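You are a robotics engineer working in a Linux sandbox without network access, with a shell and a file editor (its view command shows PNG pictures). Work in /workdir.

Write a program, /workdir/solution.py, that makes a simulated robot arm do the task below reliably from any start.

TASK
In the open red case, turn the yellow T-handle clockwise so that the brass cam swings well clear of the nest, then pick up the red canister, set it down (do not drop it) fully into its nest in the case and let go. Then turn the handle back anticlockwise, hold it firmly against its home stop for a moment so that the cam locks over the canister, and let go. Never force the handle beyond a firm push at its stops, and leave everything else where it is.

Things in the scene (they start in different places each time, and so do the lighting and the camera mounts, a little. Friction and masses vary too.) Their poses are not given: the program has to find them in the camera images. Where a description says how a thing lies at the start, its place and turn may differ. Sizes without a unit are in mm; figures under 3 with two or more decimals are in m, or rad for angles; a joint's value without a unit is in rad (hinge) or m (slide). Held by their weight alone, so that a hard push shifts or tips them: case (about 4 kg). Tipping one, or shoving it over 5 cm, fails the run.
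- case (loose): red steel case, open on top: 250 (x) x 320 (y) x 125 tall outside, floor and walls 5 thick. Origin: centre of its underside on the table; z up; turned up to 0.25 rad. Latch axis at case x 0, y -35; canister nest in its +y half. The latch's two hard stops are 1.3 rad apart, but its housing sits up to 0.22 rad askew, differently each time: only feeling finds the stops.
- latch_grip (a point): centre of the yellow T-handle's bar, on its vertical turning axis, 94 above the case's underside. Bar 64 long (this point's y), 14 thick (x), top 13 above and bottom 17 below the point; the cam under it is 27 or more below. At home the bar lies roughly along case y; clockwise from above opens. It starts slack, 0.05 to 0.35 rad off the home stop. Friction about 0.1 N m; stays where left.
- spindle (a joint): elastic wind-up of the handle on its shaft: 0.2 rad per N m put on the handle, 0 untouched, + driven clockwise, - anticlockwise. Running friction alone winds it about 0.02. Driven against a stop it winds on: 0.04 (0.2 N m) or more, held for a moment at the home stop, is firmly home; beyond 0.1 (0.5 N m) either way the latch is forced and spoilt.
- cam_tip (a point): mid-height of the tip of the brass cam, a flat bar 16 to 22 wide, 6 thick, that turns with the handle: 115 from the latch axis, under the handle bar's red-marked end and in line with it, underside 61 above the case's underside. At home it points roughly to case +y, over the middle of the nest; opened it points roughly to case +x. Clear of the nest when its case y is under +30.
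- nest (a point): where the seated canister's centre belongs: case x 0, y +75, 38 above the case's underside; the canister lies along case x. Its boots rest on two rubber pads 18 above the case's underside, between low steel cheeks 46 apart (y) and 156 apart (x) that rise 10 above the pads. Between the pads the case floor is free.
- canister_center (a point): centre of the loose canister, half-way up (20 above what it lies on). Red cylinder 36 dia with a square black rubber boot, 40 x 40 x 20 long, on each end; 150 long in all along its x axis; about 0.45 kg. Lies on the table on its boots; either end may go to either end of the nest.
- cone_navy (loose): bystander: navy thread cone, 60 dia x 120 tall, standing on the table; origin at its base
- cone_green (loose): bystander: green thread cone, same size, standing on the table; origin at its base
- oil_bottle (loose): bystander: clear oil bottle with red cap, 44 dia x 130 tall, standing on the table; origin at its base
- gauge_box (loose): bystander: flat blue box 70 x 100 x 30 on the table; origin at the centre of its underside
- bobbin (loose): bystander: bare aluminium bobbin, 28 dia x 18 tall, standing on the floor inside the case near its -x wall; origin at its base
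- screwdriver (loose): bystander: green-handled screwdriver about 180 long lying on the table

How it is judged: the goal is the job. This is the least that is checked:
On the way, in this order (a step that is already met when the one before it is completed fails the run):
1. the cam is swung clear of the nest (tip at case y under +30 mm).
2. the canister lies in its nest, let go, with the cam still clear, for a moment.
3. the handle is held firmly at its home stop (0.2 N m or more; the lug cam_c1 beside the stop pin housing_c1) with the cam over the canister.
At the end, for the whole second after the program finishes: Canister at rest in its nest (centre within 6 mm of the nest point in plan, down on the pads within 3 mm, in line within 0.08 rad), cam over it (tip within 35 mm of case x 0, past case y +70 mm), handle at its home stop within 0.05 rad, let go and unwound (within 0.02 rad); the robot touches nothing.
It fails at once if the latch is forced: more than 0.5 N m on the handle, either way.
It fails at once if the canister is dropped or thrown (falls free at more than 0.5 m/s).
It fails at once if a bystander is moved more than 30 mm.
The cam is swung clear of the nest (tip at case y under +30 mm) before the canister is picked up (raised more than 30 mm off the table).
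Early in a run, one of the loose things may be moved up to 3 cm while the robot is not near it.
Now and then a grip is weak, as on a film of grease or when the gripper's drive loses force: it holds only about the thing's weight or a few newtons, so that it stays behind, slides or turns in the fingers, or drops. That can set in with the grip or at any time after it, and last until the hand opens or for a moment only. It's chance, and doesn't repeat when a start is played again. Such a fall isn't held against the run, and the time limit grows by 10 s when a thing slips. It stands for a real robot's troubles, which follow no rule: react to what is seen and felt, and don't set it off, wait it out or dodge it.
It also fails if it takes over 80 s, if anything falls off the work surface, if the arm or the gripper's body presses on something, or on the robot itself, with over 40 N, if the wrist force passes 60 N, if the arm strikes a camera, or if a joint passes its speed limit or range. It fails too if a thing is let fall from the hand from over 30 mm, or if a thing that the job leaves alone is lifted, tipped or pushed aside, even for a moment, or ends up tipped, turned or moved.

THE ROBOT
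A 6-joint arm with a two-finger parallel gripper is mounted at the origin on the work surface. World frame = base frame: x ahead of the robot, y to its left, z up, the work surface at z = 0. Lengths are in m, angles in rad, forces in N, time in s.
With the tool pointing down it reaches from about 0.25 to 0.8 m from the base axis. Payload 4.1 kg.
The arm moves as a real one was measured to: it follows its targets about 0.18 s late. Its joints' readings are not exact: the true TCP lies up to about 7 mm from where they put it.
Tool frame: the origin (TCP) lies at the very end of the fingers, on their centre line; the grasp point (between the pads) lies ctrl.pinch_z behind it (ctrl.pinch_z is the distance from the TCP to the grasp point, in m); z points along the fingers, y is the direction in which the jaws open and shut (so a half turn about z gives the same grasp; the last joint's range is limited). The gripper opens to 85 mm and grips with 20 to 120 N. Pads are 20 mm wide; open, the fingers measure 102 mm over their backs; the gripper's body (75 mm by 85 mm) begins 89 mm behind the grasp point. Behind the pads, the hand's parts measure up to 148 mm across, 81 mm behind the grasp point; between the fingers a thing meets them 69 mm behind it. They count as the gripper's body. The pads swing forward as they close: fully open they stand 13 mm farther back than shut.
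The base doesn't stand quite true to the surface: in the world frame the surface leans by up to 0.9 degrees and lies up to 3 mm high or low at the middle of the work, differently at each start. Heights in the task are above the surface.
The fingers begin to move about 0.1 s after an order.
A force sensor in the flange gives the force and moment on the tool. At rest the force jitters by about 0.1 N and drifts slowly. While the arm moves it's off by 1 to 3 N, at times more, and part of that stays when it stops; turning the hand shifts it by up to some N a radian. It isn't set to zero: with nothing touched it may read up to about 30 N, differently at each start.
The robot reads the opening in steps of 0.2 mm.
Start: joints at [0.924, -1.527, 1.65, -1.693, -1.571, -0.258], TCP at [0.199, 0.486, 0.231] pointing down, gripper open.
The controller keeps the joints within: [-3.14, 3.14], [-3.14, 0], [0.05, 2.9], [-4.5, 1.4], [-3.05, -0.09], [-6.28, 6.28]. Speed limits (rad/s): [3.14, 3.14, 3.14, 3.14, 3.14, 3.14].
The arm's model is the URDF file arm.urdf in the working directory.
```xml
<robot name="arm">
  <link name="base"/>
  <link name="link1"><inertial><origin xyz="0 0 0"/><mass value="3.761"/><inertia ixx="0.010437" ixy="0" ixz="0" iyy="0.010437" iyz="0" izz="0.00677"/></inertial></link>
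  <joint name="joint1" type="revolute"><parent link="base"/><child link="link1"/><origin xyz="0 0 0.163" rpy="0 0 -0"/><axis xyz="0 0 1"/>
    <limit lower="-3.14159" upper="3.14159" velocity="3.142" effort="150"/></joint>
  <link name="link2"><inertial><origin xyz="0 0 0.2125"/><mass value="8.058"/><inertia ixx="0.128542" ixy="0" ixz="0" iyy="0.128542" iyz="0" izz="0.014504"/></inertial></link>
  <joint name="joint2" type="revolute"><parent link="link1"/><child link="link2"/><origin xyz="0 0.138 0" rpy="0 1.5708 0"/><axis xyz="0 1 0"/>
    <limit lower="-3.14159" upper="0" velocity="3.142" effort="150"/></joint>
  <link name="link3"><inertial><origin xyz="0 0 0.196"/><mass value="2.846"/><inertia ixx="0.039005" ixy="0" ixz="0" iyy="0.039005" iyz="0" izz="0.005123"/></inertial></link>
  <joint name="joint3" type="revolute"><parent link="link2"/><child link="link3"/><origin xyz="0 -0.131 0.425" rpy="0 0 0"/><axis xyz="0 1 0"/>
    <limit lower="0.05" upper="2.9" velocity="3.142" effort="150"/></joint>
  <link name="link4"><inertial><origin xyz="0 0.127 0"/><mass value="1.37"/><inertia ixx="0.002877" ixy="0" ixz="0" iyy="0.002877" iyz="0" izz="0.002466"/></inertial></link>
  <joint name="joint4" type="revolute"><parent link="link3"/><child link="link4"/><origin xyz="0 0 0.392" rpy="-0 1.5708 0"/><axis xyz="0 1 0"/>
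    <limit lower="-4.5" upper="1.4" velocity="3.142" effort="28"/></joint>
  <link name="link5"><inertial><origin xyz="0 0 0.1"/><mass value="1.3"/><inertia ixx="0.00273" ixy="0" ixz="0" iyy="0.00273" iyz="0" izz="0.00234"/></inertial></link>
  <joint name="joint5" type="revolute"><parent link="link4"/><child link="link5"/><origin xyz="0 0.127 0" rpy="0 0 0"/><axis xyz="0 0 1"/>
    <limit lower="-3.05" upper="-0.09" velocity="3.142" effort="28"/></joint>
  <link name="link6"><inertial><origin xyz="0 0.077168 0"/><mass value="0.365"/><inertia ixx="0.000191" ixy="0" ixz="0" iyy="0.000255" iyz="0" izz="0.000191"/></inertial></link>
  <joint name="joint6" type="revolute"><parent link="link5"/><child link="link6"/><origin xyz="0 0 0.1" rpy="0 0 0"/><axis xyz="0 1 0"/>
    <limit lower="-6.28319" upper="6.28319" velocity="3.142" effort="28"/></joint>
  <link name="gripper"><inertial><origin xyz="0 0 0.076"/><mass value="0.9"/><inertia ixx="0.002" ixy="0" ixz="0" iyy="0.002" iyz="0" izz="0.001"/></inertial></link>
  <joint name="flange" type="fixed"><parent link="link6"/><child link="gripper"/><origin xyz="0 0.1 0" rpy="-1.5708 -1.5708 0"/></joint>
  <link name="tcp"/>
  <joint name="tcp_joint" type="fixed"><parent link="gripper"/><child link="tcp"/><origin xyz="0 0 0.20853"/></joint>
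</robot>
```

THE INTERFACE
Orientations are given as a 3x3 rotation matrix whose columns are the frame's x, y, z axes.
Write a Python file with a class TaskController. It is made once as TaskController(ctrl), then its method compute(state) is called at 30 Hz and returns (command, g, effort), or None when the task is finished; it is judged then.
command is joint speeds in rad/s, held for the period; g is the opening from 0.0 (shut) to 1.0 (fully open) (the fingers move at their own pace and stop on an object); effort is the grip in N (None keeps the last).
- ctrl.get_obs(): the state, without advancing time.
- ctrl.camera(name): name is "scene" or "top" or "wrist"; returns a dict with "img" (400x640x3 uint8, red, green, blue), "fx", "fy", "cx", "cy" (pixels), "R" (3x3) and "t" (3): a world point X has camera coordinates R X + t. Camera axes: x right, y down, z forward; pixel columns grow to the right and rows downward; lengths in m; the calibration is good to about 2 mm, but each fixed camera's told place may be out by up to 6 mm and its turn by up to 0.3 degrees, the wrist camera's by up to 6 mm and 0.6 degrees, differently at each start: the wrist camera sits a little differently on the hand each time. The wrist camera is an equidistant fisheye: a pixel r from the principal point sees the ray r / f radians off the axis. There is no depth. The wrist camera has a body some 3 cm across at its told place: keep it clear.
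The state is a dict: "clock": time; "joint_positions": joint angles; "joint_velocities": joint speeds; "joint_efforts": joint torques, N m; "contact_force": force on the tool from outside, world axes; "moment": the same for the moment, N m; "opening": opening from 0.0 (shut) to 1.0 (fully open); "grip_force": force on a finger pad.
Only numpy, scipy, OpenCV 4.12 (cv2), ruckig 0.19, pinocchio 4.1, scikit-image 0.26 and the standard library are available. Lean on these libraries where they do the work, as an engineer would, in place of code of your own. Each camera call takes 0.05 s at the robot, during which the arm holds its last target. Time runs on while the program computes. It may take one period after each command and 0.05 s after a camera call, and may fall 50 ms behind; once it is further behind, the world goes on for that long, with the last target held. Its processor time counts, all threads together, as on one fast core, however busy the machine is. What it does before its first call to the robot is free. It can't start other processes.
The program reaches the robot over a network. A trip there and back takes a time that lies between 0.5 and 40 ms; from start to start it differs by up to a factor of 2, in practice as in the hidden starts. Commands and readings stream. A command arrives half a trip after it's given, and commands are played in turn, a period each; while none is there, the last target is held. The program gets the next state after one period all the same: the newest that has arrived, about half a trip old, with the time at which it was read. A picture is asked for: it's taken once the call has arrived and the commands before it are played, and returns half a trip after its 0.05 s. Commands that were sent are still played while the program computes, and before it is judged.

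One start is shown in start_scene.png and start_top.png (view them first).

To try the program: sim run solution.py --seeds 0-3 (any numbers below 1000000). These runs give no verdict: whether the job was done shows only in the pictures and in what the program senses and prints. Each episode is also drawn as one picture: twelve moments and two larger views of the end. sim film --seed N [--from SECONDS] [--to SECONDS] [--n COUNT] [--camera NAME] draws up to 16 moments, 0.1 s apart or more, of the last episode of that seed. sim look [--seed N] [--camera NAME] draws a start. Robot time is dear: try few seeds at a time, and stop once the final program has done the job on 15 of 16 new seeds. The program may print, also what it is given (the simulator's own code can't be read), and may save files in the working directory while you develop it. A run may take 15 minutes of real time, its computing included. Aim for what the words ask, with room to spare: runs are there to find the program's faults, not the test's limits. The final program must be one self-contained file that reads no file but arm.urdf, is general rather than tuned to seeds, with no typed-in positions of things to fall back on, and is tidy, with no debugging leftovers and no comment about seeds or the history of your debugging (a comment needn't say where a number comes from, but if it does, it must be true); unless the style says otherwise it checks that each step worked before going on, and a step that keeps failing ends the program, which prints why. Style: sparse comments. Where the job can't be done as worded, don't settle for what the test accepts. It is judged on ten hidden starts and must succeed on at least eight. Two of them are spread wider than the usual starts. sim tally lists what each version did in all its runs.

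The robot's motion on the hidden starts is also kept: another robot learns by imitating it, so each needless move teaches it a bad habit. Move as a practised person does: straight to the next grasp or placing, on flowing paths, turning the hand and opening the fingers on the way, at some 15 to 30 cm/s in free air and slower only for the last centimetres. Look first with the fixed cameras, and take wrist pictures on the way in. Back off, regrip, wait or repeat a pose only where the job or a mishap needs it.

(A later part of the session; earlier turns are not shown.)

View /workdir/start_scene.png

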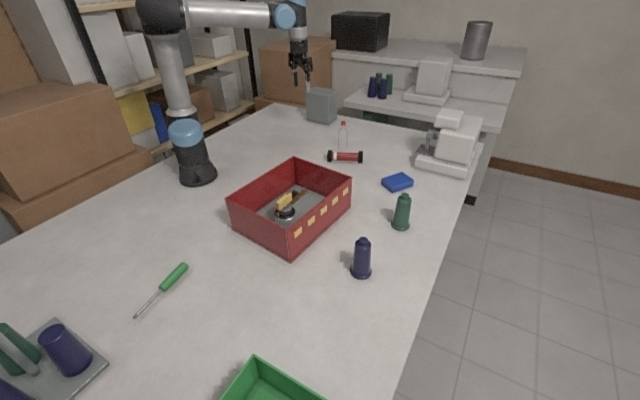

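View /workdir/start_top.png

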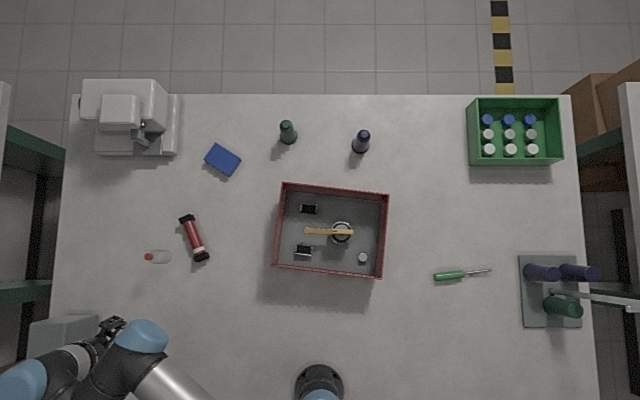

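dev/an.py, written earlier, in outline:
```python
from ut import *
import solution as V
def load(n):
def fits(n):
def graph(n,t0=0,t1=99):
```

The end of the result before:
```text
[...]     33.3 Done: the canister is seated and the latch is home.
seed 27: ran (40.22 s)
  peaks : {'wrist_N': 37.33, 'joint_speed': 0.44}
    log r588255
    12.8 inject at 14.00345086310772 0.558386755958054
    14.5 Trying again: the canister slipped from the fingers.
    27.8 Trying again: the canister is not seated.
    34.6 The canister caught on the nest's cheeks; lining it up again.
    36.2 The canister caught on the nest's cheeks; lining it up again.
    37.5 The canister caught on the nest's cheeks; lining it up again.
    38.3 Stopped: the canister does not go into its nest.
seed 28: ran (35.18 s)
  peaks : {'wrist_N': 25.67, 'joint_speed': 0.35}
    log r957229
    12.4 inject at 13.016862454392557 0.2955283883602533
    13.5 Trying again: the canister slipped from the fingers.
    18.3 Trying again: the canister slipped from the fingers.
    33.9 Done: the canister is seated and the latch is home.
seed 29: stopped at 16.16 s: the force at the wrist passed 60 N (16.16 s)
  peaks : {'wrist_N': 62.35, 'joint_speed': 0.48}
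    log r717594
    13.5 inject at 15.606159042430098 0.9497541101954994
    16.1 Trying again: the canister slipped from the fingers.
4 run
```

```bash
cd /workdir; cat > dev/rec.py <<'E'
from an import *
def brief(n,first=8):
    log,pics,F,msg=load(n);case=None
    for i,p in enumerate(pics):
        fs=[f for f in F if f['view']==i];cs=[f for f in fs if f['model']=='case_edges'];ks=[f for f in fs if f['model']!='case_edges']
        if cs and (c:=max(cs,key=lambda f:f['share']))['share']>.6: case=pin.SE3(c['pose'])
        if i>=first and ks:
            k=max(ks,key=lambda f:f['share']);P=case.inverse()*pin.SE3(k['pose'])
            print(n,i,'%.1f'%p[2],p[3][-34:],'n=%d %.2f'%(len(ks),k['share']),'case %.2f'%max([f['share'] for f in cs]+[0]),(P.translation*1000).round(),pin.rpy.matrixToRpy(P.rotation))
if __name__=='__main__':
    ims=[]
    for a in sys.argv[1:]:
        n,*r=a.split(':');brief(n)
        if r: ims+=views(n,list(range(int(r[0]),int(r[1]))))
    if ims: tile(ims,3)
E
python dev/rec.py r588255:8:20 r717594:8:12 r666366:9:12 r957229; python -c "
import sys;sys.path.insert(0,'dev')
from an import *
cv2.imwrite('dev/g.png',graph('r717594',14.5,17))"
```

View /workdir/dev/m.png

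View /workdir/dev/g.png

```text
r588255 8 13.8 canister/while_held/place/approach n=1 0.83 case 0.93 [-60. 161. 177.] [ 0.    0.01 -0.  ]
r588255 9 15.7 tow_canister/search_canister/pause n=31 0.33 case 1.00 [ 39. 136. 138.] [0.07 0.09 0.04]
r588255 10 16.1 ster/search_canister/try_attitudes n=6 0.25 case 0.00 [153. -77.  23.] [-0.01  0.    1.44]
r588255 11 17.9 tow_canister/search_canister/pause n=1 0.89 case 0.93 [-37.  27.  25.] [ 0.   -0.   -0.07]
r588255 12 18.2 stow_canister/pick/approach n=1 0.91 case 0.00 [-37.  27.  25.] [ 0.01 -0.   -0.07]
r588255 13 19.2 stow_canister/pick/approach n=12 0.67 case 0.00 [-37.  28.  31.] [ 0.02  0.01 -0.07]
r588255 14 21.5 canister/while_held/place/approach n=14 0.91 case 0.07 [-39.  30. 147.] [-0.06  0.49  0.04]
r588255 15 22.4 e_held/place/approach/insist/pause n=1 0.72 case 1.00 [ 14.  67. 163.] [-0.06  0.47  0.25]
r588255 16 24.2 canister/while_held/place/approach n=3 0.88 case 0.95 [  4.  78. 104.] [-0.01  0.02 -0.05]
r588255 17 27.3 rn_to_handle/hover_handle/approach n=1 0.92 case 1.00 [-2. 74. 42.] [0. 0. 0.]
r588255 18 27.7 rn_to_handle/hover_handle/approach n=1 0.92 case 1.00 [-1. 74. 43.] [0. 0. 0.]
r588255 19 28.8 tow_canister/search_canister/pause n=24 0.76 case 1.00 [ 2. 71. 52.] [-0.01 -0.05 -0.01]
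r588255 20 29.5 stow_canister/pick/approach n=12 0.79 case 0.00 [ 2. 69. 54.] [-0.01 -0.07 -0.  ]
r588255 21 30.3 stow_canister/pick/approach n=6 0.81 case 0.00 [ 1. 72. 55.] [-0.03 -0.08  0.  ]
r588255 22 32.6 canister/while_held/place/approach n=7 0.85 case 1.00 [  0.  73. 133.] [-0.02 -0.04 -0.  ]
r588255 23 33.3 canister/while_held/place/approach n=14 0.76 case 1.00 [  2.  76. 114.] [ 0.05 -0.08 -0.01]
r588255 24 35.2 ow_canister/while_held/place/pause n=1 0.76 case 0.98 [-1. 72. 60.] [0.06 0.   0.  ]
r588255 25 36.7 ow_canister/while_held/place/pause n=7 0.71 case 1.00 [ 1. 73. 62.] [ 0.05 -0.01 -0.  ]
r588255 26 38.0 ow_canister/while_held/place/pause n=1 0.79 case 1.00 [-0. 73. 59.] [ 0.06  0.   -0.  ]
r717594 8 14.8 canister/while_held/place/approach n=1 1.00 case 1.00 [-12. 172. 179.] [-0.   -0.01 -0.3 ]
r717594 9 15.7 canister/while_held/place/approach n=1 0.79 case 0.99 [ -2.  71. 114.] [-0.01  0.    0.  ]
r666366 8 15.1 canister/while_held/place/approach n=1 0.90 case 0.98 [  7. 172. 187.] [ 0.02 -0.    0.1 ]
r666366 9 16.9 tow_canister/search_canister/pause n=24 0.69 case 1.00 [-9. 49. 33.] [-0.02 -0.04  0.45]
r666366 10 17.3 stow_canister/pick/approach n=12 0.75 case 0.00 [-8. 48. 40.] [-0.02 -0.05  0.45]
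r666366 11 18.2 stow_canister/pick/approach n=19 0.75 case 0.00 [-7. 47. 33.] [-0.9  -0.07  0.42]
r666366 12 21.6 canister/while_held/place/approach n=1 0.71 case 1.00 [ -4.  83. 181.] [-0.7  -0.07  0.04]
r666366 13 22.5 canister/while_held/place/approach n=1 0.76 case 1.00 [ -2.  85. 124.] [-0.5  -0.01 -0.01]
r666366 14 25.8 rn_to_handle/hover_handle/approach n=1 0.83 case 0.72 [-0. 75. 42.] [ 0.    0.   -0.01]
r666366 15 26.2 rn_to_handle/hover_handle/approach n=1 0.88 case 1.00 [-0. 75. 42.] [-0.    0.   -0.01]
r957229 8 14.2 tow_canister/search_canister/pause n=31 0.26 case 0.96 [141. 153. -28.] [-0.15  0.58  1.48]
r957229 9 14.7 ster/search_canister/try_attitudes n=1 1.00 case 0.00 [-121.  212.   20.] [ 0.   -0.    0.24]
r957229 10 15.4 stow_canister/pick/approach n=6 0.84 case 0.00 [-128.  222.   15.] [0.   0.   0.23]
r957229 11 16.4 stow_canister/pick/approach n=6 0.86 case 0.00 [-128.  221.   21.] [-0.01  0.    0.23]
r957229 12 19.2 tow_canister/search_canister/pause n=6 0.86 case 0.82 [-126.  218.   21.] [-0.01  0.01  0.22]
r957229 13 20.0 stow_canister/pick/approach n=1 0.94 case 0.00 [-126.  218.   19.] [-0.01  0.01  0.22]
r957229 14 20.9 stow_canister/pick/approach n=1 0.93 case 0.00 [-126.  218.   23.] [-0.01  0.01  0.22]
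r957229 15 23.8 canister/while_held/place/approach n=1 0.90 case 0.94 [-66. 144. 175.] [ 0.17 -0.01  0.09]
r957229 16 24.7 canister/while_held/place/approach n=1 0.80 case 0.96 [ -2.  71. 115.] [ 0.21  0.   -0.  ]
r957229 17 27.5 rn_to_handle/hover_handle/approach n=1 0.92 case 0.96 [ 0. 75. 39.] [-0.   -0.   -0.01]
r957229 18 28.0 rn_to_handle/hover_handle/approach n=1 0.92 case 0.96 [ 1. 75. 39.] [-0. -0. -0.]
```

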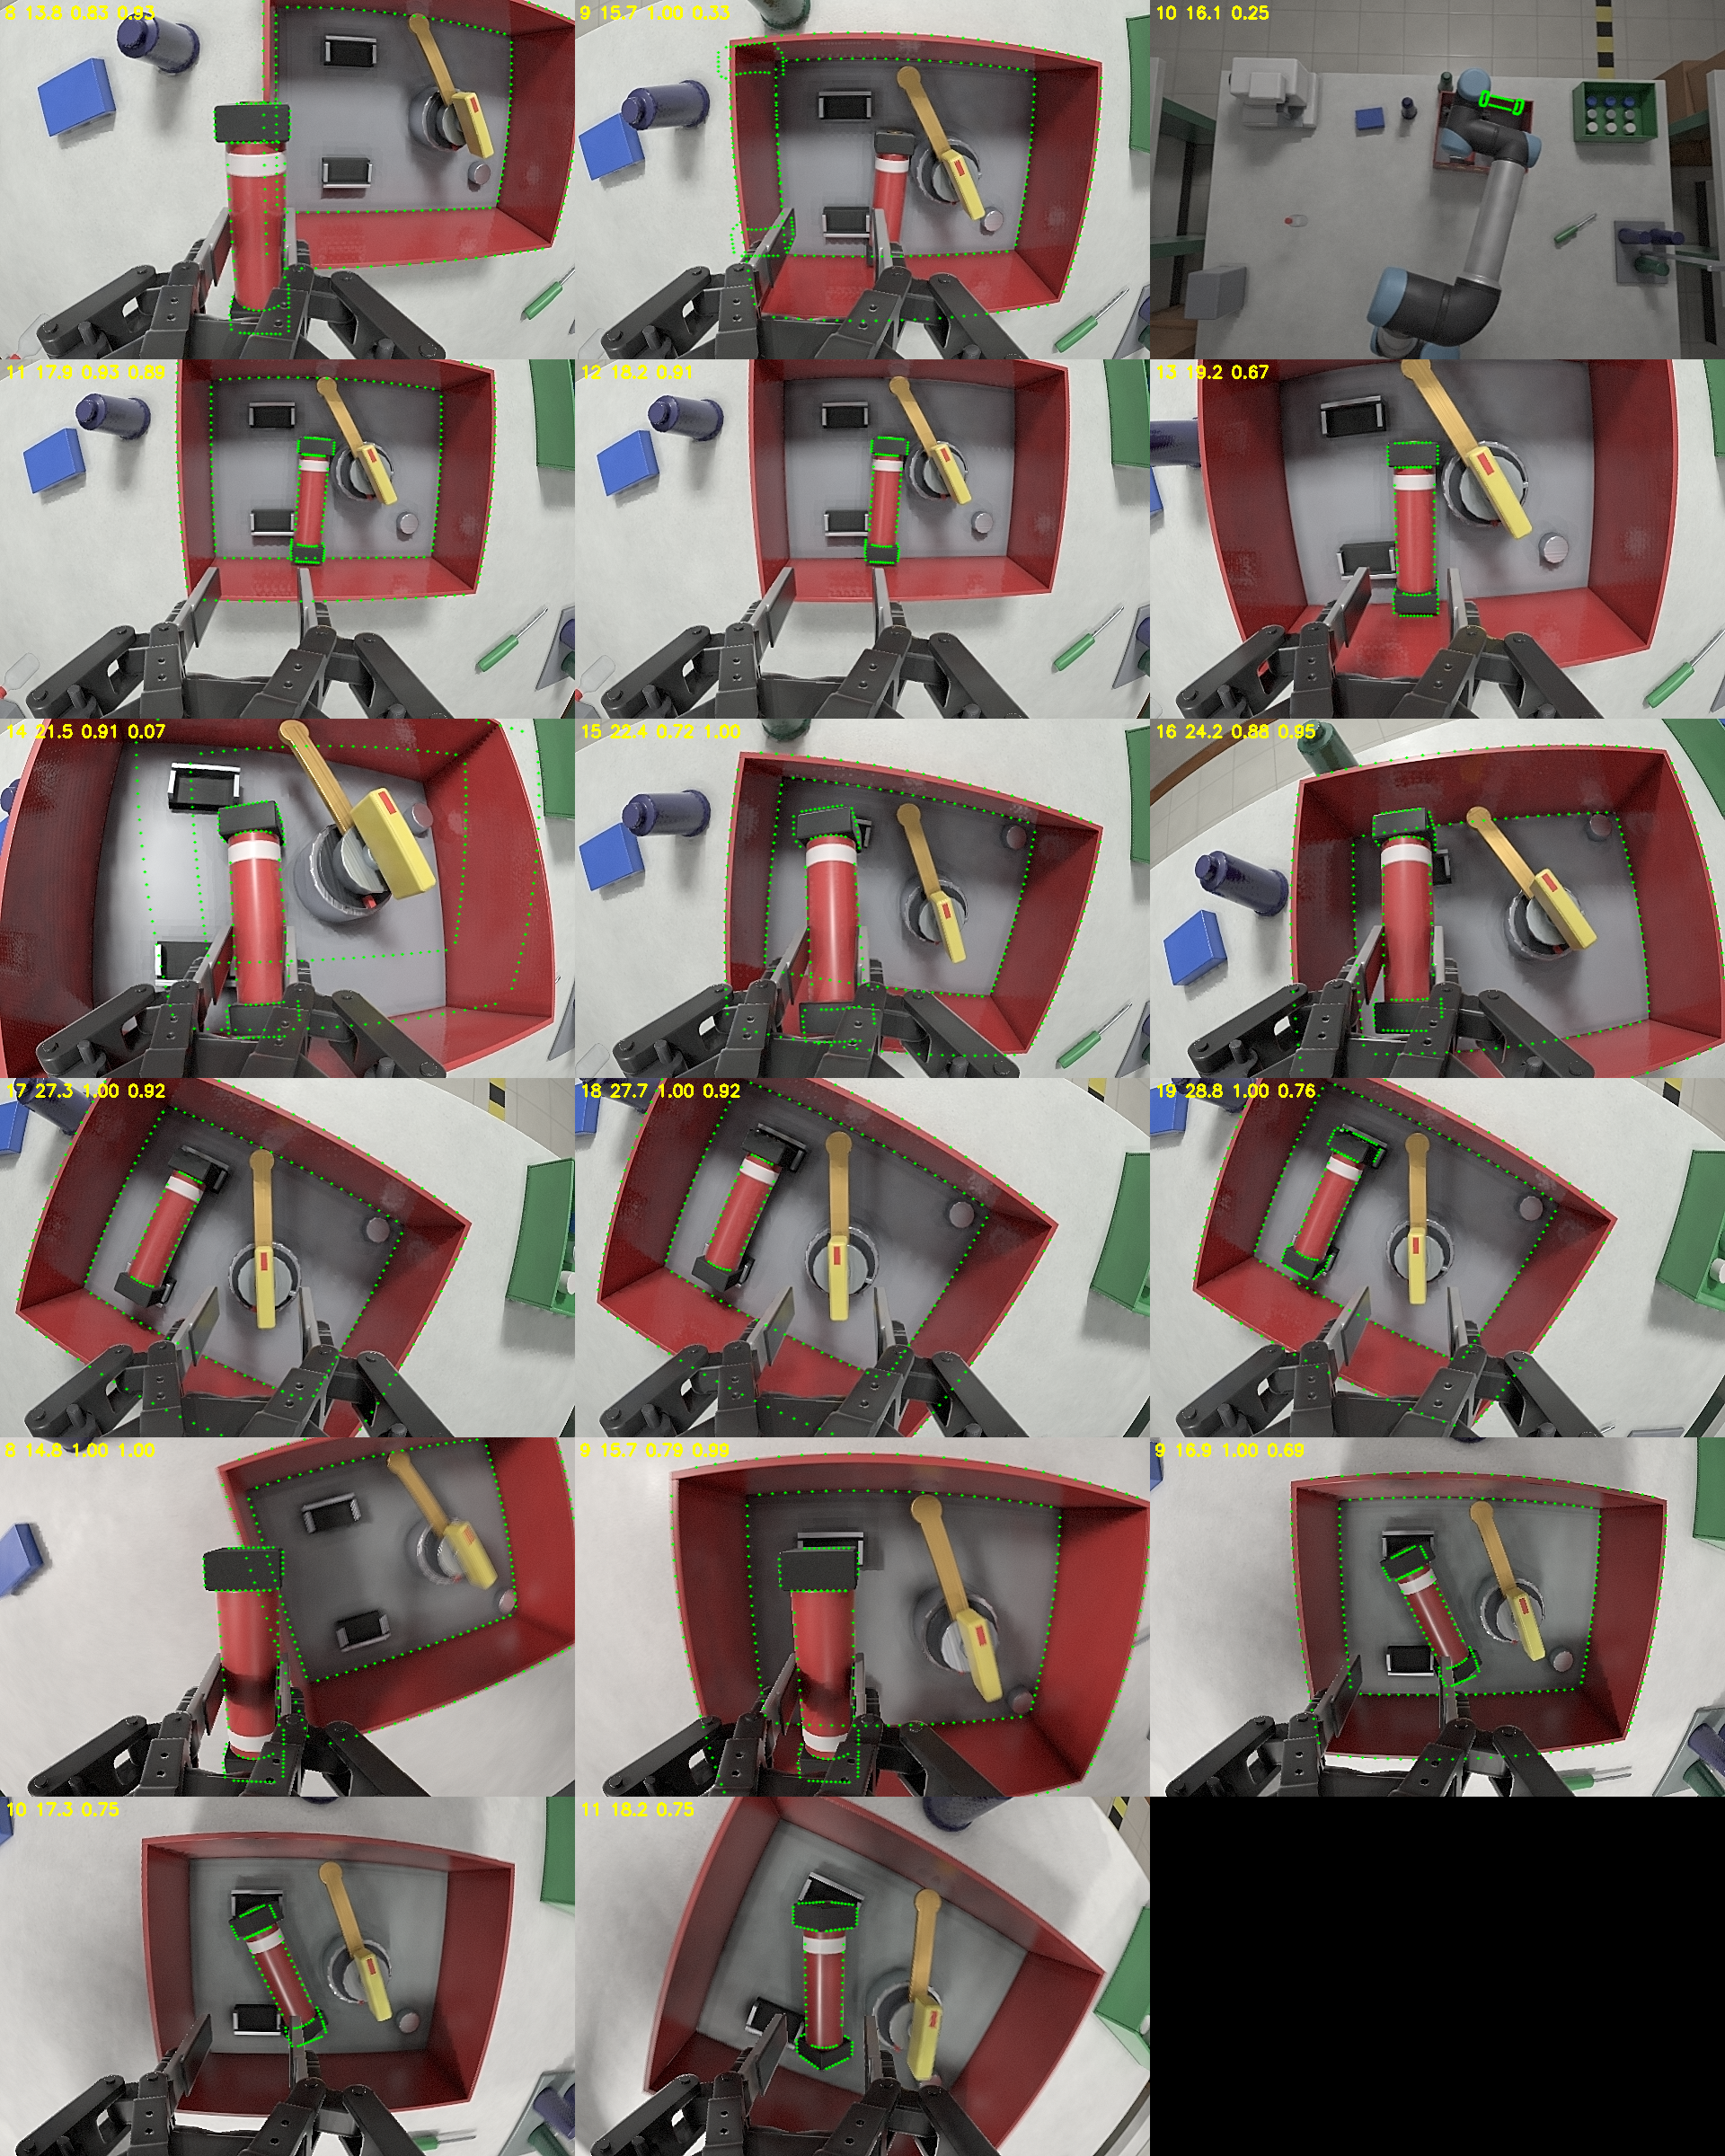

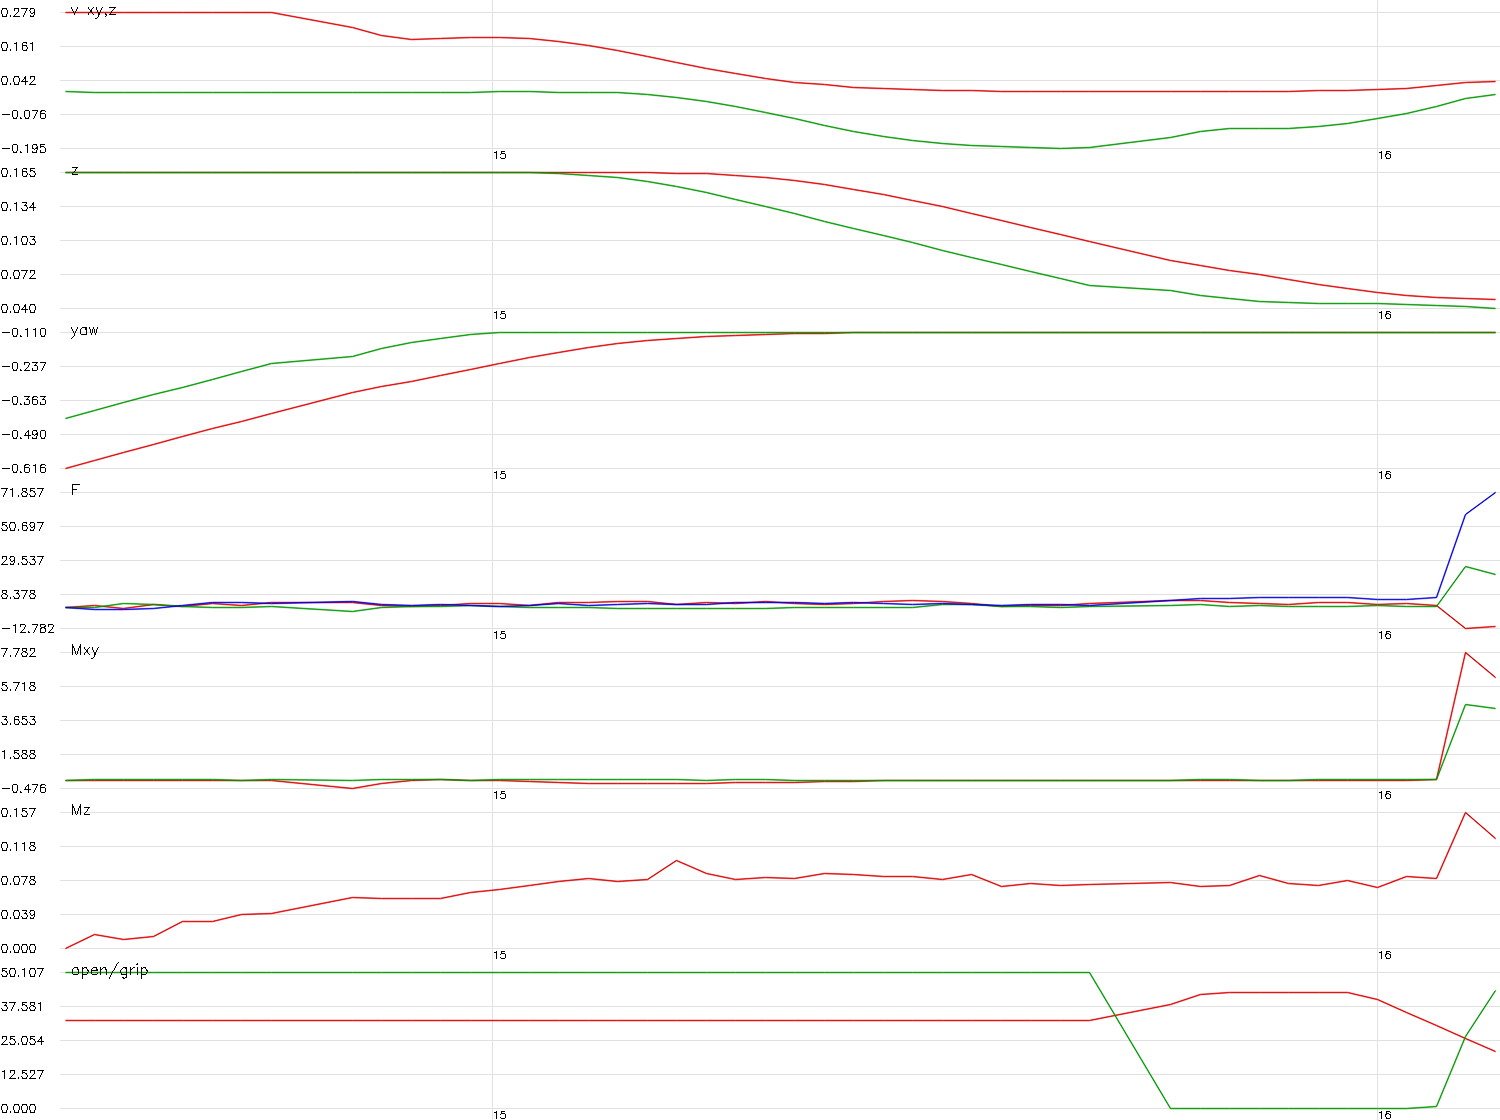

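```bash
cd /workdir; python - <<'E'
import sys;sys.path.insert(0,'dev')
from an import *
cut=lambda L:[im[40:740,250:950] for im in L]
tile(cut(views('r666366',[12,13,14,16],2)+views('r588255',[21,22],2)),3)
E
```

View /workdir/dev/m.png

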